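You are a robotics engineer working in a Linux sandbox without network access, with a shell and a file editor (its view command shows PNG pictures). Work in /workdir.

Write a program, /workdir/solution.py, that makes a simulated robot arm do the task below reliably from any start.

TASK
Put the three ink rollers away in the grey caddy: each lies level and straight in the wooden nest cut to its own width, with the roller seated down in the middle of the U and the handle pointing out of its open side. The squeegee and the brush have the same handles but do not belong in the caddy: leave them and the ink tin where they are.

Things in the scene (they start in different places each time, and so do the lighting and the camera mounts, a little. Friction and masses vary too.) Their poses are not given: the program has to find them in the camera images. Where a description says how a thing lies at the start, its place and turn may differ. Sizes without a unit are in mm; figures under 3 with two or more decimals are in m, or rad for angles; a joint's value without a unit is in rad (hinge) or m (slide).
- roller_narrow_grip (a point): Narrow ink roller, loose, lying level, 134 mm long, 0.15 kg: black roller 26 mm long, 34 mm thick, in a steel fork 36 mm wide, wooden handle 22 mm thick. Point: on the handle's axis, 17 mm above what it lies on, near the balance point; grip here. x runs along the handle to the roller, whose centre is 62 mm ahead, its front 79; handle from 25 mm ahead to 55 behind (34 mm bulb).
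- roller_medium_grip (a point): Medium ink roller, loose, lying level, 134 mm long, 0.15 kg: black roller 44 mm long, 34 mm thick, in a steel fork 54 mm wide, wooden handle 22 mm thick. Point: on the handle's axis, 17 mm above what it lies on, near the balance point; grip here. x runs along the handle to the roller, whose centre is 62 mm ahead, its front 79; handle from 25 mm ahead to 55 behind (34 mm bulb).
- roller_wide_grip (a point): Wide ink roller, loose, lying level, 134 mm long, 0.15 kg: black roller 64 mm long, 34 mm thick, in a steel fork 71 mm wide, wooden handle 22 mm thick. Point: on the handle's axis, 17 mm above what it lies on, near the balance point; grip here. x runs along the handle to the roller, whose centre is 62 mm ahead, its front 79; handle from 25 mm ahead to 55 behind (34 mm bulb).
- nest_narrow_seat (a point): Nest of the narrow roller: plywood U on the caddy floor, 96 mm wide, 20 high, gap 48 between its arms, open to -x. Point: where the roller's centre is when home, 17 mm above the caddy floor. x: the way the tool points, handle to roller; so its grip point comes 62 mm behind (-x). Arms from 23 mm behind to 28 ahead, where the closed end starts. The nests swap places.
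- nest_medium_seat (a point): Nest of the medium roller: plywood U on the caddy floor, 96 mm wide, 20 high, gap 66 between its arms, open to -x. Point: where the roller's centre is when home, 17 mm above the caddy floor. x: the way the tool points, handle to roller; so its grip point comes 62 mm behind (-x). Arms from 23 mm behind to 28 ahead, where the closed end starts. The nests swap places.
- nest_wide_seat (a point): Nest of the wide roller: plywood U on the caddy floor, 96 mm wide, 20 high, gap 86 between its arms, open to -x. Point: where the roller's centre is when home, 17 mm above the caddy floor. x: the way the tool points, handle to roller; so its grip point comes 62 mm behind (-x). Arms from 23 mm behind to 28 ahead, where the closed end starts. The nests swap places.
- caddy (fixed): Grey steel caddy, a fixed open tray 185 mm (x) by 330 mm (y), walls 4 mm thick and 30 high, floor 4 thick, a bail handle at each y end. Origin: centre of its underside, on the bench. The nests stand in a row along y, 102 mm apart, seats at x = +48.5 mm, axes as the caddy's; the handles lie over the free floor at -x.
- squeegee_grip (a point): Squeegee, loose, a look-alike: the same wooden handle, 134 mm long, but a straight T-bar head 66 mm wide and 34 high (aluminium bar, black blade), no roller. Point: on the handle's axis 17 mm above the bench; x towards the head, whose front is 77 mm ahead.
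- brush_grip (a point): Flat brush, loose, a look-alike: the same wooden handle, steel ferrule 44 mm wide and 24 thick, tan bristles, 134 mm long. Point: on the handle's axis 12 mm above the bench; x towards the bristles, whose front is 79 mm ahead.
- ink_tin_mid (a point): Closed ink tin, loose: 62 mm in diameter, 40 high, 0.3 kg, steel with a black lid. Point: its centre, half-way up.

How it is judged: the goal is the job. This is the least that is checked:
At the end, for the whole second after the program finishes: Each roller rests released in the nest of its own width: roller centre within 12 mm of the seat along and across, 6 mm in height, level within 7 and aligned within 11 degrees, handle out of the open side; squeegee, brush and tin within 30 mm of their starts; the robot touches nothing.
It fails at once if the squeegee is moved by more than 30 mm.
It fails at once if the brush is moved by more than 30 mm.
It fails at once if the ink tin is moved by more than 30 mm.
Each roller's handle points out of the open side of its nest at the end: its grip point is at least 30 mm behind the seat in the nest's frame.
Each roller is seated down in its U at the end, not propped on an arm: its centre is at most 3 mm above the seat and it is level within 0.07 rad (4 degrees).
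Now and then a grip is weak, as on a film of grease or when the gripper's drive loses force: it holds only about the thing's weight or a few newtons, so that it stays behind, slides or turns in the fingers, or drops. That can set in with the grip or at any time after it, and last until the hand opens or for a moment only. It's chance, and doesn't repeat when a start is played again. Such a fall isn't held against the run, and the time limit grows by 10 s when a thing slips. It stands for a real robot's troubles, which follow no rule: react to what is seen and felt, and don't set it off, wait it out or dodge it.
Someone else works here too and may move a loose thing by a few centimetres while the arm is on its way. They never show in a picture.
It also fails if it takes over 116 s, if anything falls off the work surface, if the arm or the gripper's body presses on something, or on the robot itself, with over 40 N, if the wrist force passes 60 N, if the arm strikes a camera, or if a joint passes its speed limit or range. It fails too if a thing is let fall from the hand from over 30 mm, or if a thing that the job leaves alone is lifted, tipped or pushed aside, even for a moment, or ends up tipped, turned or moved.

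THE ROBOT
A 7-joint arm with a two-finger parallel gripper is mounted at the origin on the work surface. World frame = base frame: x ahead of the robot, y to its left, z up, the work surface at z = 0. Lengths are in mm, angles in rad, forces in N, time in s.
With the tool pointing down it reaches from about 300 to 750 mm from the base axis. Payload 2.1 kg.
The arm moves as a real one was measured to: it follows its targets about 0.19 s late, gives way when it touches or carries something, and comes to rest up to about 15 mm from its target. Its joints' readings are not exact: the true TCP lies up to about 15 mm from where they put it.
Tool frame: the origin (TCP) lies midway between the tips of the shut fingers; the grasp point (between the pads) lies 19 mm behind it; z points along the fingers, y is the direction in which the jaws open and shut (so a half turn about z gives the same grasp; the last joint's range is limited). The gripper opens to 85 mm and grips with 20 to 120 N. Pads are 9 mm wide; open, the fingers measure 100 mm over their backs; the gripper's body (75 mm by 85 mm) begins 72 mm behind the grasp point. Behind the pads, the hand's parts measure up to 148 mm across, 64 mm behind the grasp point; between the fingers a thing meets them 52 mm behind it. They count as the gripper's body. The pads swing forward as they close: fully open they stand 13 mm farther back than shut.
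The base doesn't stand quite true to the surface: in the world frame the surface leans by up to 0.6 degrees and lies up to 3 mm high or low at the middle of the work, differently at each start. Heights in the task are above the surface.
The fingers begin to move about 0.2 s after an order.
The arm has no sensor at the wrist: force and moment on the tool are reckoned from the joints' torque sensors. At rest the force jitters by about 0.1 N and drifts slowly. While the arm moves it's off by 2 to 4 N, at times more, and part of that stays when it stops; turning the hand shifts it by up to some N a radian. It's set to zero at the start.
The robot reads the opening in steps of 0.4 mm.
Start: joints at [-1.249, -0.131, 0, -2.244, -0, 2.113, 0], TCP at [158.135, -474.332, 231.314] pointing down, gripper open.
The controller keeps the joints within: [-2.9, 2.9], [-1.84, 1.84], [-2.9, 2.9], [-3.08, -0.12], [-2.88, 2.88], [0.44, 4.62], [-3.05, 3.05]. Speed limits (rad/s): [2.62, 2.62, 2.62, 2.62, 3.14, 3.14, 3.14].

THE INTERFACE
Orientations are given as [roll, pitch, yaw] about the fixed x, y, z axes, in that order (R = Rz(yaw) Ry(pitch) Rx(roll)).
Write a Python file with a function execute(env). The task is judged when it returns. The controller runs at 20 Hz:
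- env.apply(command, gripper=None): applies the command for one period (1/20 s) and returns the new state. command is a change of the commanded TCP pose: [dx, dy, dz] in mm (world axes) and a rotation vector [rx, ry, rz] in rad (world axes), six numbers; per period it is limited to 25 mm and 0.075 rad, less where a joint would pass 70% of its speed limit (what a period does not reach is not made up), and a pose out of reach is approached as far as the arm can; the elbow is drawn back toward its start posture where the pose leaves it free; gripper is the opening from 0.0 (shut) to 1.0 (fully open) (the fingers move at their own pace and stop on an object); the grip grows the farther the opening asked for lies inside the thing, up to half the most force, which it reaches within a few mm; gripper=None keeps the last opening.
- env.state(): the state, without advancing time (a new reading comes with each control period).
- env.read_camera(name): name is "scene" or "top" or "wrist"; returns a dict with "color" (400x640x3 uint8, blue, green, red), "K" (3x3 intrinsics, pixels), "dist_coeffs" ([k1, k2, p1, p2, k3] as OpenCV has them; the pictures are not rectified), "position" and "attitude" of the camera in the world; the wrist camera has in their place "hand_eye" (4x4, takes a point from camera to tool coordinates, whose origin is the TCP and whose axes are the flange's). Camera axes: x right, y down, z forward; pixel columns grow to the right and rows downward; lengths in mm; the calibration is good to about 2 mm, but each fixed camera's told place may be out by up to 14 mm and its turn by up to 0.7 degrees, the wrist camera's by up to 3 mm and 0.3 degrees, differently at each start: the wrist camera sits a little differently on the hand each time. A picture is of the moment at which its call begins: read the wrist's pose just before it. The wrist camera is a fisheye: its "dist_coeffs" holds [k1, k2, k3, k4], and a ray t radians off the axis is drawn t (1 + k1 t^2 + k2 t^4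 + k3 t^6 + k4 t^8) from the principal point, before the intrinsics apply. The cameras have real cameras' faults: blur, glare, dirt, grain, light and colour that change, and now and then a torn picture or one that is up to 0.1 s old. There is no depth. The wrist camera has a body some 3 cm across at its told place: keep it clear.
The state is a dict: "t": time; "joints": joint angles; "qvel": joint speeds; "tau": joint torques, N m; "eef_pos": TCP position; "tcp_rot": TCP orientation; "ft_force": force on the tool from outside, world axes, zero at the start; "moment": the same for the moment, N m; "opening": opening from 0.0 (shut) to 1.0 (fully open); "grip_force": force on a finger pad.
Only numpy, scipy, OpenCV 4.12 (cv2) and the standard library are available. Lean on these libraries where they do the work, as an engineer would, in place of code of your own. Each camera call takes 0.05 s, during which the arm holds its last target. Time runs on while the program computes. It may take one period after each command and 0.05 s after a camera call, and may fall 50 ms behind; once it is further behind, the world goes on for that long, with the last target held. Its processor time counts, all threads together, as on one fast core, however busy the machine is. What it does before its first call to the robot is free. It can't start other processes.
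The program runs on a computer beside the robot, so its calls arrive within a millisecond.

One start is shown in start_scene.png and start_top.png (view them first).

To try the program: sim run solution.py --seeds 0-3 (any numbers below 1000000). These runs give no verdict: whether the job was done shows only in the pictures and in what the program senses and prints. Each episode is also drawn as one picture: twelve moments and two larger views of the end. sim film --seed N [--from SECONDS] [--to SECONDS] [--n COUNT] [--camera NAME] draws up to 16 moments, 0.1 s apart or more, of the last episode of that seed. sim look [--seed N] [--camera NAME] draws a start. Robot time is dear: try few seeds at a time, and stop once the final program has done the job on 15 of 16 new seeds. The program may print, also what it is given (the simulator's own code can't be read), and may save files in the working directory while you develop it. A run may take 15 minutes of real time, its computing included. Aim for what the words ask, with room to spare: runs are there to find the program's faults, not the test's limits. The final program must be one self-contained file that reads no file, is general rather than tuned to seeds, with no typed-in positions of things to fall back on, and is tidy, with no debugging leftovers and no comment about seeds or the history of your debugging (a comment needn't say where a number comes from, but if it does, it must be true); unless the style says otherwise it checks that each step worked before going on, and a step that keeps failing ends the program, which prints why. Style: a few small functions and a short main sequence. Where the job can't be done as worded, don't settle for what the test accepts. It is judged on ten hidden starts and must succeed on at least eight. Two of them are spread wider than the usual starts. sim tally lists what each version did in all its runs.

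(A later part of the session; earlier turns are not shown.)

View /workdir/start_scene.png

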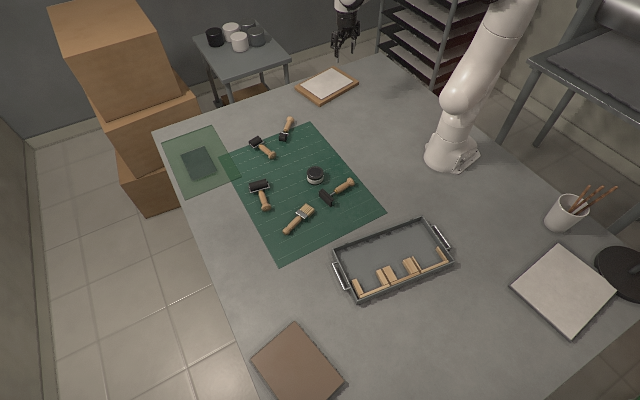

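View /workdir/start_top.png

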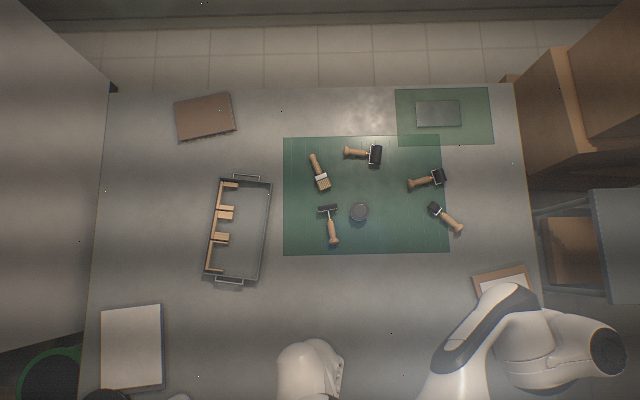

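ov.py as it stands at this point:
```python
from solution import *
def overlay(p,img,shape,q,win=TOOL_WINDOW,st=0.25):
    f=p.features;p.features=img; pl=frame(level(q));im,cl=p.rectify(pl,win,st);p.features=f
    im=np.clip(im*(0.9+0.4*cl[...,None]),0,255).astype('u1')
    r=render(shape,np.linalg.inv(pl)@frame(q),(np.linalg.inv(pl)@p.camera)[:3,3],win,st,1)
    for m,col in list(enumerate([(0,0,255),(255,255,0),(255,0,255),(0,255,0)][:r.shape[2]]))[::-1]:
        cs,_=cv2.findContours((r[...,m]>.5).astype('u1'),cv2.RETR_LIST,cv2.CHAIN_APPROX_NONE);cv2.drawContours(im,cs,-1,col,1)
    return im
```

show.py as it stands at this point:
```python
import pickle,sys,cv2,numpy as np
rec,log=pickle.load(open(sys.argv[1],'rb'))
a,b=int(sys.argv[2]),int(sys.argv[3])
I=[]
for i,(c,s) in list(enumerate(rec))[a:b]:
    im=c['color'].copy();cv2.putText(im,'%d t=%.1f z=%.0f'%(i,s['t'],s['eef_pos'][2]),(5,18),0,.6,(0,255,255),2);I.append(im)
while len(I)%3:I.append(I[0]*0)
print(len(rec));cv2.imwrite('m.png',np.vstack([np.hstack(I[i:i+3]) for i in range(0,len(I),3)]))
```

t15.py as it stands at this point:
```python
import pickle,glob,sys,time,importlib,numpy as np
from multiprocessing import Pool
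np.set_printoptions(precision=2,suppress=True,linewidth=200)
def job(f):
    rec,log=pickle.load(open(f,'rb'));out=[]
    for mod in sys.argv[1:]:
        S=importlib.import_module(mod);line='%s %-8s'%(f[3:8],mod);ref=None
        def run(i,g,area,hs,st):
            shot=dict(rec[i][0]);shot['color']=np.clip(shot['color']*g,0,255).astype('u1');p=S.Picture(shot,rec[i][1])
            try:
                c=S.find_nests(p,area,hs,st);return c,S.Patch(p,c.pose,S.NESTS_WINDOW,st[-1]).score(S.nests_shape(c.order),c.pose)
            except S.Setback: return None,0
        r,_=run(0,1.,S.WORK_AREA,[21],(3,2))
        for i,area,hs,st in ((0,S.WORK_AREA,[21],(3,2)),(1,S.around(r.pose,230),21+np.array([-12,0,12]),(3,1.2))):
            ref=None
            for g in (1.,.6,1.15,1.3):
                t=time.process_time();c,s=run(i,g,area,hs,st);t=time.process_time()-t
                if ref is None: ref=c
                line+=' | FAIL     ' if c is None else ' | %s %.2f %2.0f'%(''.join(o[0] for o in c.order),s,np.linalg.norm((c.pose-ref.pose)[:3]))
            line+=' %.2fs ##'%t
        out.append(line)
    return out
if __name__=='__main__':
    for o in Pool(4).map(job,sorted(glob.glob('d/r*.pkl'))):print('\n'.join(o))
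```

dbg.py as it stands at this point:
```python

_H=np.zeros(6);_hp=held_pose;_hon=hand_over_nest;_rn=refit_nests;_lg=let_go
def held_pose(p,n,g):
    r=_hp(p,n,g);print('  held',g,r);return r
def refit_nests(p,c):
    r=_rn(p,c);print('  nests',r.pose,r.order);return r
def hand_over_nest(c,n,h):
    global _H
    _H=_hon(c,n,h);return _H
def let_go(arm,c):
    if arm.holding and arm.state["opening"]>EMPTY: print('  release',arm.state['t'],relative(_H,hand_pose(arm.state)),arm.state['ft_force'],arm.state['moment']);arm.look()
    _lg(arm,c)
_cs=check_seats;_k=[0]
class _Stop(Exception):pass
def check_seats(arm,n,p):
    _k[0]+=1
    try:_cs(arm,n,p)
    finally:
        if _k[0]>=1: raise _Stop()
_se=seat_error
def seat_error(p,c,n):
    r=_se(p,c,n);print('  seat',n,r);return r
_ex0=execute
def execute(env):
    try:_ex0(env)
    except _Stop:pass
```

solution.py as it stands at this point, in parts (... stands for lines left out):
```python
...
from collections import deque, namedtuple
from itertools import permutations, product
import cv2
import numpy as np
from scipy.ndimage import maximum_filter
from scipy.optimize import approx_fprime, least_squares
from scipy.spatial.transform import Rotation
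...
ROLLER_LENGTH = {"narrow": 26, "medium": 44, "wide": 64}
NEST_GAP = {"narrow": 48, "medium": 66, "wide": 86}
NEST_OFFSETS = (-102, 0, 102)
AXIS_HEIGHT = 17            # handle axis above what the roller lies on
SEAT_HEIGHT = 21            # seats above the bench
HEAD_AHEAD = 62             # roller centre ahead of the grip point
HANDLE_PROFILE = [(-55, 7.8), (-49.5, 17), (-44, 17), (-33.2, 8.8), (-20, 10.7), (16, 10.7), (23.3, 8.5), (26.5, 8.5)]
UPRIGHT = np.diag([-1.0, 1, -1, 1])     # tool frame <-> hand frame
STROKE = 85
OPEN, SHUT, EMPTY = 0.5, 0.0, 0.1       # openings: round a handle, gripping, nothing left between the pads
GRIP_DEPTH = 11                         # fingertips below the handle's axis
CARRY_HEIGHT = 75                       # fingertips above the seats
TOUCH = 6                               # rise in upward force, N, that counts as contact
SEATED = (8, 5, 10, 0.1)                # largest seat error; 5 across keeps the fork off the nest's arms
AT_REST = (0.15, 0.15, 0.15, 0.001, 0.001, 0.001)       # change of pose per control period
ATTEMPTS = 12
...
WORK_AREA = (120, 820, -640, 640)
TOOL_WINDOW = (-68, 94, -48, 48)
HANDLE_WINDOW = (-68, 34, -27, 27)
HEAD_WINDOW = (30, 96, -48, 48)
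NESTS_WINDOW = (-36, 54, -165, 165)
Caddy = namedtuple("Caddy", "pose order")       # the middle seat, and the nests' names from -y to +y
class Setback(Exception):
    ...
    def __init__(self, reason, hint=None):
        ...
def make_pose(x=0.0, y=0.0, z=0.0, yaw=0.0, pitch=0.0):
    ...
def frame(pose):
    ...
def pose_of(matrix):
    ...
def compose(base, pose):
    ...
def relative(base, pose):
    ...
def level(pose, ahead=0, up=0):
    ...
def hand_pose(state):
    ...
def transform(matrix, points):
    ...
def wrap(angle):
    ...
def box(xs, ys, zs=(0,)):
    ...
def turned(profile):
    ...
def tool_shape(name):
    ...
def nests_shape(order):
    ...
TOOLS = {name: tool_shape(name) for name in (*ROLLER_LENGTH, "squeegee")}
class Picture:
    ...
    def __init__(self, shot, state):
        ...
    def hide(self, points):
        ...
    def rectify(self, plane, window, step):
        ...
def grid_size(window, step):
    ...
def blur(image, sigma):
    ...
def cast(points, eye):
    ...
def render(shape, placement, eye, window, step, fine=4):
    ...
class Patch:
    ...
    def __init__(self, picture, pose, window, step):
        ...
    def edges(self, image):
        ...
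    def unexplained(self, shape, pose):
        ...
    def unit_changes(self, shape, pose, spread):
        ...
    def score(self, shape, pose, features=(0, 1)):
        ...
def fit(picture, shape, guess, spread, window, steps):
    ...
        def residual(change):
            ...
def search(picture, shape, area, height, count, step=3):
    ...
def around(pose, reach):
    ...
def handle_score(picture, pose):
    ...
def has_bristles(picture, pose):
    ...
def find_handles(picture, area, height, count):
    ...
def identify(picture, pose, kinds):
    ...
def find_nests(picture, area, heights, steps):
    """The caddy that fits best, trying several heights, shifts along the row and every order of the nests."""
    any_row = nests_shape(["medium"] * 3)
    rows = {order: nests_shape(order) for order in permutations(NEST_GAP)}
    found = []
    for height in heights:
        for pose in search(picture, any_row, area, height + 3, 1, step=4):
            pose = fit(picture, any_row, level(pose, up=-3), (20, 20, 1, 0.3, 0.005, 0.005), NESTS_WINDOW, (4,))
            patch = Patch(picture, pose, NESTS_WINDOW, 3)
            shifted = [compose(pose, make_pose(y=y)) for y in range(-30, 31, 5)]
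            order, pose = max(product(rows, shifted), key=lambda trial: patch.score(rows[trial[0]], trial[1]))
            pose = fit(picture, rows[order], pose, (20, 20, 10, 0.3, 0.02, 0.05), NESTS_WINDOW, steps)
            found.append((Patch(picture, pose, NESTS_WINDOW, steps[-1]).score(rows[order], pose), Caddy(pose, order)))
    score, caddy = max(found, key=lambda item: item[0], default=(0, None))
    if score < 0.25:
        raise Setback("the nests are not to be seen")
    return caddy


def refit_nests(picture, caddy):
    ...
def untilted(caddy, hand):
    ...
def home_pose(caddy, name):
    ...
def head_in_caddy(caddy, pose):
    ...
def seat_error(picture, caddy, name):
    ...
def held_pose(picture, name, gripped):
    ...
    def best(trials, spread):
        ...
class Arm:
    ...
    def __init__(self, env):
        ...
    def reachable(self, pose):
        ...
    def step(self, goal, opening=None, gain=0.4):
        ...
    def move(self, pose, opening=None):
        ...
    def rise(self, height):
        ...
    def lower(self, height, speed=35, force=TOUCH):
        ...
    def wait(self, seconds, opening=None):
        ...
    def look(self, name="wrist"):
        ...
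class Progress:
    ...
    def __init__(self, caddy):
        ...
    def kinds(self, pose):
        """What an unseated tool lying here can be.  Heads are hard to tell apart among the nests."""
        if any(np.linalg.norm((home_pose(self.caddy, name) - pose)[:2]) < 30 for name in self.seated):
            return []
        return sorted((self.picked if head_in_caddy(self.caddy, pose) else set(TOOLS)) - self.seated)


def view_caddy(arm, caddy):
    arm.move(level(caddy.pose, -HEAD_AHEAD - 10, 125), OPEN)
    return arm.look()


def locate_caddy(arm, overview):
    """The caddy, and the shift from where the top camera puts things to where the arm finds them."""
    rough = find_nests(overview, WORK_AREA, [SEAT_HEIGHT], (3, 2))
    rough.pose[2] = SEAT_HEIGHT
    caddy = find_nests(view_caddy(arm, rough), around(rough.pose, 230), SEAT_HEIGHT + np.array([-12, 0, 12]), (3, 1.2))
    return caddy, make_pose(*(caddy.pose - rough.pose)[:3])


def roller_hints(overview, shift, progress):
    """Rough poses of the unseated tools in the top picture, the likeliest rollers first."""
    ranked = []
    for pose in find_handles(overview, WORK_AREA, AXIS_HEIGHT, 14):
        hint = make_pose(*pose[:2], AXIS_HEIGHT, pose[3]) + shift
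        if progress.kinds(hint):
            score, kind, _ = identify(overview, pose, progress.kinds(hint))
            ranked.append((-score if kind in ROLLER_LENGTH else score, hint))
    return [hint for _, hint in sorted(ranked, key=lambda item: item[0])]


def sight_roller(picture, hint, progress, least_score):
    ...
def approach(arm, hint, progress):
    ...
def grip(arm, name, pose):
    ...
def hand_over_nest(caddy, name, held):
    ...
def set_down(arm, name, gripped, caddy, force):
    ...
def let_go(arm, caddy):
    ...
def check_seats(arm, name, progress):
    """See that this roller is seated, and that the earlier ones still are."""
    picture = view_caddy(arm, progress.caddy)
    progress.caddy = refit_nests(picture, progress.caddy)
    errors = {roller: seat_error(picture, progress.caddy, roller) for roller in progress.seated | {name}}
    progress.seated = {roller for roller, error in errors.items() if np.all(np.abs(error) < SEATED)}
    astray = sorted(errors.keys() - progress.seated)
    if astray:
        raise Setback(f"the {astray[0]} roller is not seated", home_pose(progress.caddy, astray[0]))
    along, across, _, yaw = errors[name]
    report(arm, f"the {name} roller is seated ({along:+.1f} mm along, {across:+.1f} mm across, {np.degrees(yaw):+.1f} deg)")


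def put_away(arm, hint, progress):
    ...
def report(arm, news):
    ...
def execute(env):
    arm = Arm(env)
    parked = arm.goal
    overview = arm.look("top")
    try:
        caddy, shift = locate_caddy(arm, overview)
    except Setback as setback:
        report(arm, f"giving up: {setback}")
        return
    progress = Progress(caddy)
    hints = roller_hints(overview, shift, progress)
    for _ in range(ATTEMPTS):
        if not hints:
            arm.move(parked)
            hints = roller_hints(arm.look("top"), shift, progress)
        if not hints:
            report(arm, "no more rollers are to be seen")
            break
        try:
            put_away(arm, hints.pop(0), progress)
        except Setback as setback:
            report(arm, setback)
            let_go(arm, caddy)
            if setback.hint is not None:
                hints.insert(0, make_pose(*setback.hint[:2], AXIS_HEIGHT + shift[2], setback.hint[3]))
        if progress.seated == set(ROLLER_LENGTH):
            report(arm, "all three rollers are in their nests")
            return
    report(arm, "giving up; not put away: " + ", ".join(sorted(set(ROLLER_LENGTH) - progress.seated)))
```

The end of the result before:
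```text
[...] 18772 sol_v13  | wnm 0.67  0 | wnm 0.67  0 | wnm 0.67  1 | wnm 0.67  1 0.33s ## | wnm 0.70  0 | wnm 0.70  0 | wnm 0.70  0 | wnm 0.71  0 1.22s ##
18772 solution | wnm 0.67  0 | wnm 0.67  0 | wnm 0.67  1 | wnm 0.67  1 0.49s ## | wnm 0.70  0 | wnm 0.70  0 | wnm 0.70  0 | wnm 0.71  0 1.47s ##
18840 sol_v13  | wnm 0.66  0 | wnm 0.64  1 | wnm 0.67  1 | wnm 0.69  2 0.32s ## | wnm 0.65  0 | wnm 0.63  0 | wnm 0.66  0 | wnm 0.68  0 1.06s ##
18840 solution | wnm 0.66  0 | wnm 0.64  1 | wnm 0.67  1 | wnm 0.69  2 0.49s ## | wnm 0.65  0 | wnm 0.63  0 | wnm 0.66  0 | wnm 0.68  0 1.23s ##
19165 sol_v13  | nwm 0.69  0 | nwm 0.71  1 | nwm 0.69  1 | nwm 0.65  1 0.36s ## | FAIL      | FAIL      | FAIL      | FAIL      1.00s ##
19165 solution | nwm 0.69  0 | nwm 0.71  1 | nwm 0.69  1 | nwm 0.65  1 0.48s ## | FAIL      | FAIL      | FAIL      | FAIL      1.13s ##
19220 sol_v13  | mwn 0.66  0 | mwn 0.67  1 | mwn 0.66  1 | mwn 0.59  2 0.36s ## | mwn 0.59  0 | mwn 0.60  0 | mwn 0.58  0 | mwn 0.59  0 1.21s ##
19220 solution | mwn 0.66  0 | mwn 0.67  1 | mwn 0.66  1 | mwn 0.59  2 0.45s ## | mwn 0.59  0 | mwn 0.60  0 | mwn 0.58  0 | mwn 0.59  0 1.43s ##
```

```bash
cd /workdir && cat > t16.py <<'E'
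from ov import *
import pickle
np.set_printoptions(precision=3,suppress=True,linewidth=170)
rec,log=pickle.load(open('d/r19165_26924.pkl','rb'))
p=Picture(*rec[1]);sh=nests_shape(('narrow','wide','medium'));print(p.hand,p.camera[:3,3])
res=[]
for z in range(0,70,6):
  for y in range(-30,31,6):
    q=compose(make_pose(545,232,z,1.84),make_pose(0,y))
    q=fit(p,sh,q,(20,20,10,.3,.02,.05),NESTS_WINDOW,(3,1.2));P=Patch(p,q,NESTS_WINDOW,1.2)
    res.append((P.score(sh,q),q,P.score(sh,q,[0]),P.score(sh,q,[1])))
res.sort(key=lambda r:-r[0])
for r in res[:4]:print(r)
a=overlay(p,rec[1][0]['color'],sh,res[0][1],NESTS_WINDOW,.3)
cv2.imwrite('m.png',np.vstack([np.rot90(a)[:,::-1],cv2.resize(rec[1][0]['color'],(1100,688))]))
E
OMP_NUM_THREADS=1 python3 t16.py
```

View /workdir/m.png

```text
[559.048 181.772 139.001   1.834   0.015   0.004] [527.415 248.085 309.732]
(0.6472915522172229, array([545.811, 236.603,  23.64 ,   1.84 ,   0.003,  -0.023]), 0.5189598163819762, 0.6567198529283635)
(0.645016363786119, array([545.775, 236.576,  23.654,   1.839,   0.002,  -0.024]), 0.5187603807099315, 0.6542000567668999)
(0.6449297745769972, array([545.86 , 236.634,  23.609,   1.84 ,   0.002,  -0.024]), 0.5191232893861791, 0.6541900440296146)
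(0.6449132711604093, array([545.781, 236.497,  24.025,   1.84 ,   0.002,  -0.024]), 0.5197535374845413, 0.6541138418527593)
```

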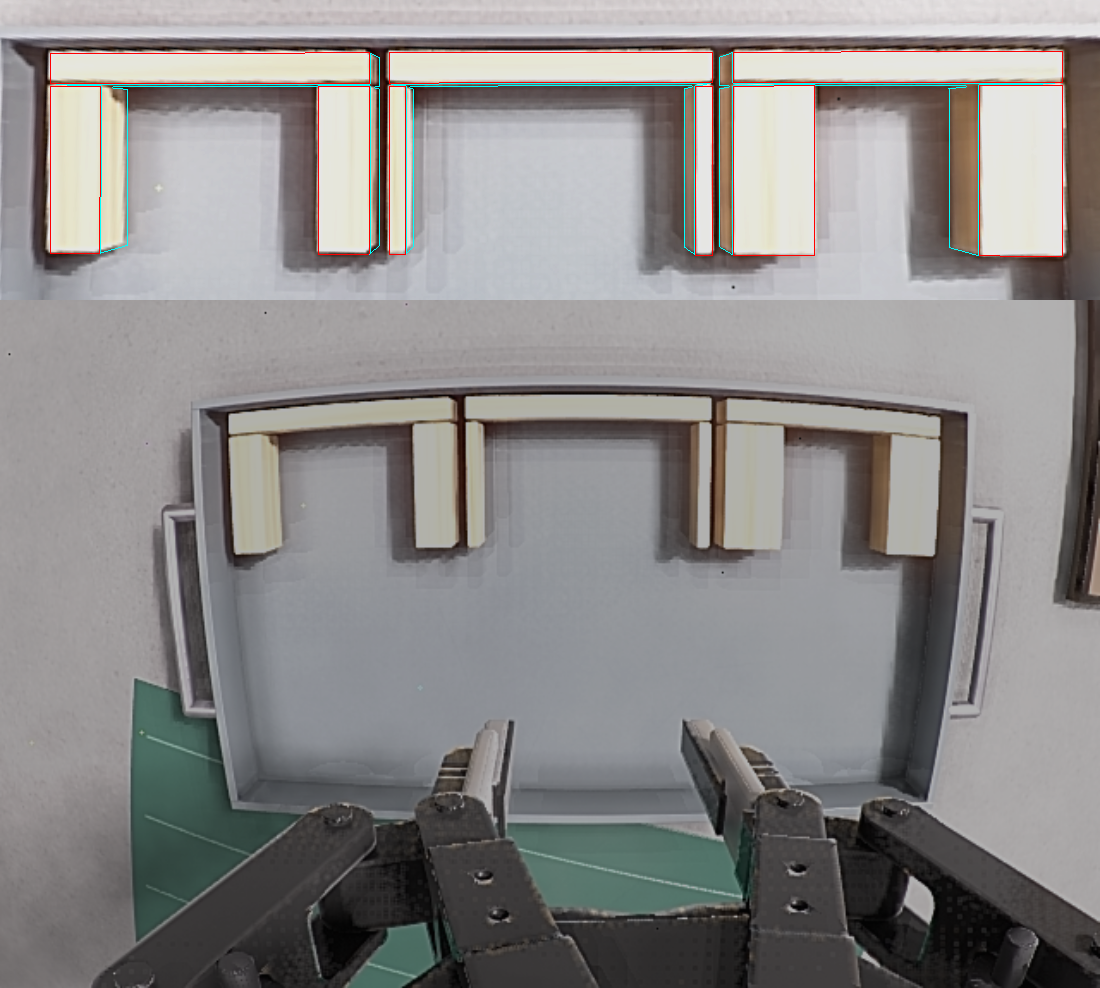

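```bash
cd /workdir && python3 - <<'E'
exec(open('ed.py').read())
rep("shifted = [compose(pose, make_pose(y=y)) for y in range(-30, 31, 5)]","shifted = [compose(pose, make_pose(x, y)) for x, y in product(range(-10, 11, 5), range(-25, 26, 5))]")
rep("trying several heights, shifts along the row and every order of the nests.","trying several heights, small shifts and every order of the nests.")
rep('''    score, caddy = max(found, key=lambda item: item[0], default=(0, None))
    if score < 0.25:
        raise Setback("the nests are not to be seen")
    return caddy
''','''    score, caddy = max(found, key=lambda item: item[0], default=(0, None))
    return caddy if score > 0.3 else None
''')
rep('"""The caddy that fits best, trying','"""The caddy that fits best, if any does, trying')
sub('def locate_caddy(','def roller_hints(','''def locate_caddy(arm, parked):
    """The caddy, a top picture, and the shift from where that picture puts things to where the arm finds them."""
    for aside in (0, 40, -40):
        arm.move(parked)
        overview = arm.look("top")
        rough = find_nests(overview, WORK_AREA, [SEAT_HEIGHT], (3, 2))
        if rough:
            rough.pose[2] = SEAT_HEIGHT
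            picture = view_caddy(arm, compose(rough.pose, make_pose(y=aside)))
            caddy = find_nests(picture, around(rough.pose, 230), SEAT_HEIGHT + np.array([-12, 0, 12]), (3, 1.2))
            if caddy:
                return caddy, overview, make_pose(*(caddy.pose - rough.pose)[:3])
    raise Setback("the nests are not to be seen")


''')
rep('''def view_caddy(arm, caddy):
    arm.move(level(caddy.pose, -HEAD_AHEAD - 10, 125), OPEN)''','''def view_caddy(arm, pose):
    arm.move(level(pose, -HEAD_AHEAD - 10, 125), OPEN)''')
rep("view_caddy(arm, progress.caddy)","view_caddy(arm, progress.caddy.pose)")
rep('''    overview = arm.look("top")
    try:
        caddy, shift = locate_caddy(arm, overview)
''','''    try:
        caddy, overview, shift = locate_caddy(arm, parked)
''')
save()
E
sed -i 's/c=S.find_nests(p,area,hs,st);return/c=S.find_nests(p,area,hs,st)\n                if c is None: return None,0\n                return/' t15.py
OMP_NUM_THREADS=1 python3 t15.py solution
```

```text
15259 solution | wmn 0.63  0 | wmn 0.65  4 | wmn 0.58  1 | wmn 0.44  1 0.41s ## | wmn 0.69  0 | wmn 0.70  0 | wmn 0.69  0 | wmn 0.68  0 1.11s ##
15863 solution | mwn 0.67  0 | mwn 0.66  1 | mwn 0.67  0 | mwn 0.65  1 0.38s ## | mwn 0.59  0 | mwn 0.58  0 | mwn 0.59  0 | mwn 0.60  0 1.18s ##
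15939 solution | wnm 0.65  0 | wnm 0.65  1 | wnm 0.65  3 | wnm 0.59  1 0.40s ## | wnm 0.71  0 | wnm 0.71  0 | wnm 0.71  0 | wnm 0.71  0 1.12s ##
16210 solution | wnm 0.72  0 | wnm 0.72  1 | wnm 0.70  1 | wnm 0.55  2 0.39s ## | wnm 0.72  0 | wnm 0.71  0 | wnm 0.72  0 | wnm 0.73  0 1.13s ##
16216 solution | wnm 0.65  0 | wnm 0.65  1 | wnm 0.65  3 | wnm 0.59  1 0.39s ## | wnm 0.71  0 | wnm 0.71  0 | wnm 0.71  0 | wnm 0.71  0 1.12s ##
16217 solution | wmn 0.57  0 | wmn 0.54  1 | wmn 0.58  1 | wmn 0.59  1 0.39s ## | wmn 0.62  0 | wmn 0.61  0 | wmn 0.62  0 | wmn 0.62  0 1.28s ##
16260 solution | nwm 0.78  0 | nwm 0.78  4 | nwm 0.78  2 | nwm 0.79  1 0.40s ## | nwm 0.69  0 | nwm 0.69  0 | nwm 0.69  0 | nwm 0.69  0 1.11s ##
16603 solution | mwn 0.67  0 | mwn 0.65  2 | mwn 0.66  1 | mwn 0.58  1 0.40s ## | mwn 0.65  0 | mwn 0.67  0 | mwn 0.64  0 | mwn 0.63  0 1.16s ##
17127 solution | wnm 0.70  0 | wnm 0.68  1 | wnm 0.72  2 | wnm 0.74  2 0.40s ## | wnm 0.57  0 | wnm 0.56  0 | wnm 0.57  0 | wnm 0.58  0 1.19s ##
17253 solution | wnm 0.64  0 | wnm 0.66  2 | wnm 0.57  1 | wnm 0.40  1 0.41s ## | wnm 0.52  0 | wnm 0.53  0 | wnm 0.51  0 | wnm 0.51  0 1.15s ##
18257 solution | mnw 0.69  0 | mnw 0.69  2 | mnw 0.70  0 | mnw 0.71  0 0.37s ## | mnw 0.72  0 | mnw 0.71  0 | mnw 0.73  0 | mnw 0.73  0 1.15s ##
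18772 solution | wnm 0.67  0 | wnm 0.67  0 | wnm 0.67  1 | wnm 0.67  1 0.38s ## | wnm 0.70  0 | wnm 0.70  0 | wnm 0.70  0 | wnm 0.71  0 1.22s ##
18840 solution | wnm 0.66  0 | wnm 0.64  1 | wnm 0.67  1 | wnm 0.69  2 0.39s ## | wnm 0.65  0 | wnm 0.63  0 | wnm 0.66  0 | wnm 0.68  0 1.19s ##
19165 solution | nwm 0.69  0 | nwm 0.71  1 | nwm 0.69  1 | nwm 0.65  1 0.38s ## | nwm 0.65  0 | nwm 0.66  0 | nwm 0.64  0 | nwm 0.63  0 1.17s ##
19220 solution | mwn 0.66  0 | mwn 0.67  1 | mwn 0.66  1 | mwn 0.59  2 0.38s ## | mwn 0.59  0 | mwn 0.60  0 | mwn 0.58  0 | mwn 0.59  0 1.19s ##
```

```bash
cd /workdir && sed -i 's/_k\[0\]>=1/_k[0]>=9/; s/;arm.look()$//' dbg.py && cat >> dbg.py <<'E'
_hs=handle_score
def handle_score(p,q):
    r=_hs(p,q)
    if r>.3: print('    hs %.2f'%r,end='')
    return r
E
cat solution.py dbg.py recorder.py > dev.py && sim run dev.py --seeds 304 2>&1 | grep -v drawn; ls pics | grep _306
```

```text
seed 304: ran (90.58 s, 6.73 s of it while the program computed)
  peaks (forces smoothed over 0.04 s; joint_speed as a share of its limit): {'wrist_N': 8.2, 'joint_speed': 0.55}
  printed:
        hs 0.83    hs 0.86    hs 0.83    hs 0.77    hs 0.39    hs 0.40    hs 0.34    hs 0.37    hs 0.34    hs 0.52    hs 0.61    hs 0.46    hs 0.38    hs 0.64    hs 0.57    hs 0.58    hs 0.32    hs 0.56  held [ 0.29  0.   12.38  0.01  0.01  0.  ] [ 0.36  1.73 12.12  0.01  0.02 -0.  ]
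      nests [542.94 238.57  24.52   1.84   0.01  -0.02] ('narrow', 'wide', 'medium')
      release 23.65 [-0.07 -2.21  1.84 -0.   -0.   -0.01] [-3.35 -2.52  6.41] [-0.26  0.52 -0.07]
      nests [545.29 236.14  24.38   1.84   0.    -0.02] ('narrow', 'wide', 'medium')
        hs 0.59  seat wide [-0.62 -3.24  2.67 -0.  ]
     26.0 s: the wide roller is seated (-0.6 mm along, -3.2 mm across, -0.2 deg)
        hs 0.40    hs 0.41 28.8 s: no loose roller is to be seen here
        hs 0.51    hs 0.39 34.1 s: no loose roller is to be seen here
        hs 0.53    hs 0.53 39.8 s: no loose roller is to be seen here
        hs 0.83    hs 0.83    hs 0.76    hs 0.39    hs 0.62    hs 0.40    hs 0.34    hs 0.37    hs 0.35    hs 0.34    hs 0.55    hs 0.41    hs 0.40 47.0 s: no loose roller is to be seen here
        hs 0.49    hs 0.37 52.4 s: no loose roller is to be seen here
        hs 0.54    hs 0.52 58.0 s: no loose roller is to be seen here
        hs 0.84    hs 0.82    hs 0.76    hs 0.39    hs 0.62    hs 0.40    hs 0.34    hs 0.39    hs 0.35    hs 0.34    hs 0.55    hs 0.38    hs 0.41 64.9 s: no loose roller is to be seen here
        hs 0.49    hs 0.39 70.2 s: no loose roller is to be seen here
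        hs 0.53    hs 0.52 75.9 s: no loose roller is to be seen here
        hs 0.83    hs 0.83    hs 0.75    hs 0.40    hs 0.62    hs 0.41    hs 0.33    hs 0.38    hs 0.35    hs 0.34    hs 0.55    hs 0.41    hs 0.41 83.0 s: no loose roller is to be seen here
        hs 0.49    hs 0.39    hs 0.32 88.5 s: no loose roller is to be seen here
     89.3 s: giving up; not put away: medium, narrow
    d/r19587_26924.pkl
1 run
film_47_306.png
film_49_306.png
part_7_306.png
```

```bash
cd /workdir && python3 show.py d/r19587_26924.pkl 2 11
```

View /workdir/m.png

View /workdir/pics/film_47_306.png

```text
22
```

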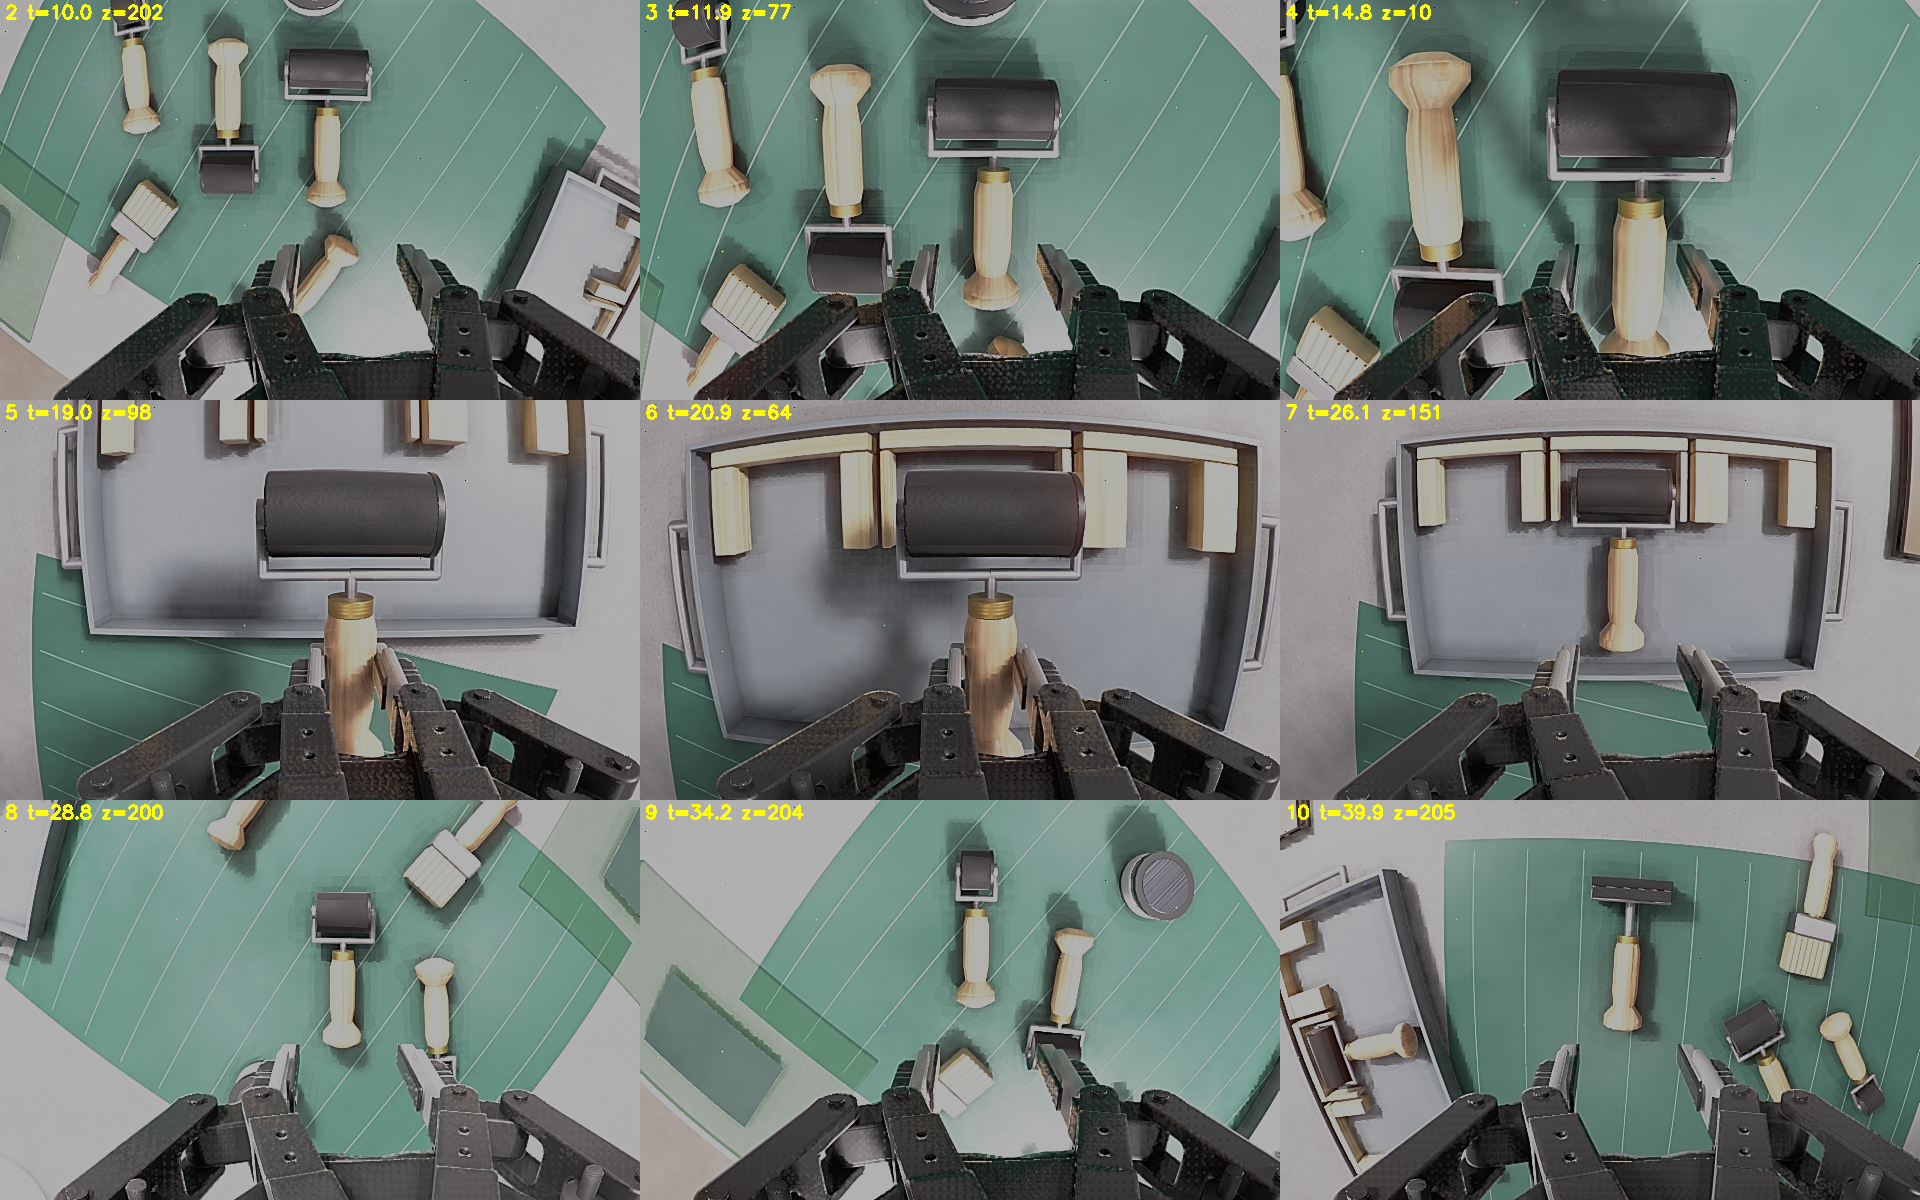

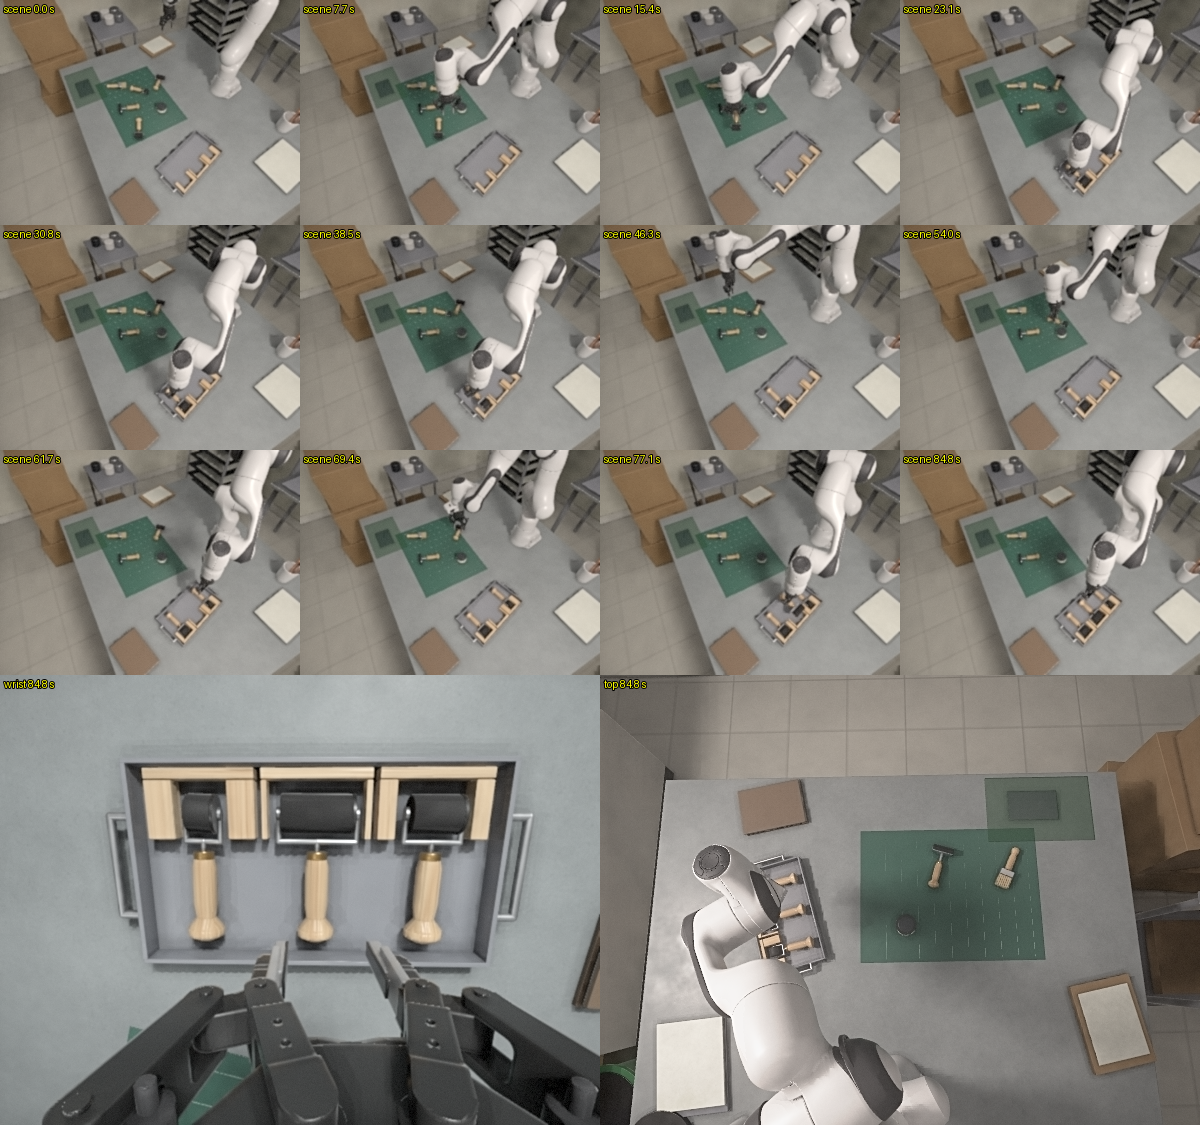

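```bash
cd /workdir && cat > t17.py <<'E'
from ov import *
import pickle,glob
from multiprocessing import Pool
def job(f):
    rec,log=pickle.load(open(f,'rb'));out=[]
    for i,x in enumerate(rec):
        p=Picture(*x);top=p.hand_eye is None
        if not top and (x[1]['opening']<.4 or p.hand[2]<50 or 120<p.hand[2]<180): continue
        if i>17: break
        area=WORK_AREA if top else around(p.hand,180)
        for q in search(p,TOOLS['medium'],area,20,14 if top else 7):
            q=fit(p,TOOLS['medium'],q,(20,20,6,.3,.02,.02),HANDLE_WINDOW,(3,2));P=Patch(p,q,HANDLE_WINDOW,2)
            s=[P.score(TOOLS['medium'],q,k) for k in ([0],[1],[0,1])]
            if max(s)<.25: continue
            hd,hn=(np.median(p.rectify(frame(q),w,2)[0].reshape(-1,2),axis=0) for w in ((50,72,-10,10),(-20,20,-6,6)))
            sc,k,_=identify(p,q,list(TOOLS))
            im=overlay(p,x[0]['color'],[],q,TOOL_WINDOW,1)
            out.append((f[3:8],i,top,s,hd,hn,sc,k,np.linalg.norm((q-p.hand)[:2]),im))
    return out
if __name__=='__main__':
    R=sum(Pool(4).map(job,sorted(glob.glob('d/r*.pkl'))),[]);pickle.dump(R,open('cand.pkl','wb'));print(len(R))
E
OMP_NUM_THREADS=1 python3 t17.py; cat > t18.py <<'E'
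import pickle,cv2,numpy as np
R=pickle.load(open('cand.pkl','rb'))
R=[r for r in R if not r[2] and (r[3][0]<.68 or r[0]=='19587')];R.sort(key=lambda r:-(r[3][0]+r[3][1]));print(len(R))
I=[]
for r in R[:168]:
    im=np.vstack([r[-1],np.zeros((26,162,3),'u1')])
    cv2.putText(im,'%.2f %.2f %s %.2f'%(r[3][0],r[3][1],r[7][:3],r[6]),(2,106),0,.4,(0,255,255))
    cv2.putText(im,'w%d/%d b%d d%d'%(r[4][0],r[5][0],r[4][1]-r[5][1],r[8]),(2,118),0,.4,(255,255,255));I.append(im)
while len(I)%12:I.append(I[0]*0)
cv2.imwrite('m.png',np.vstack([np.hstack(I[i:i+12]) for i in range(0,len(I),12)]))
E
python3 t18.py
```

View /workdir/m.png

```text
489
189
```

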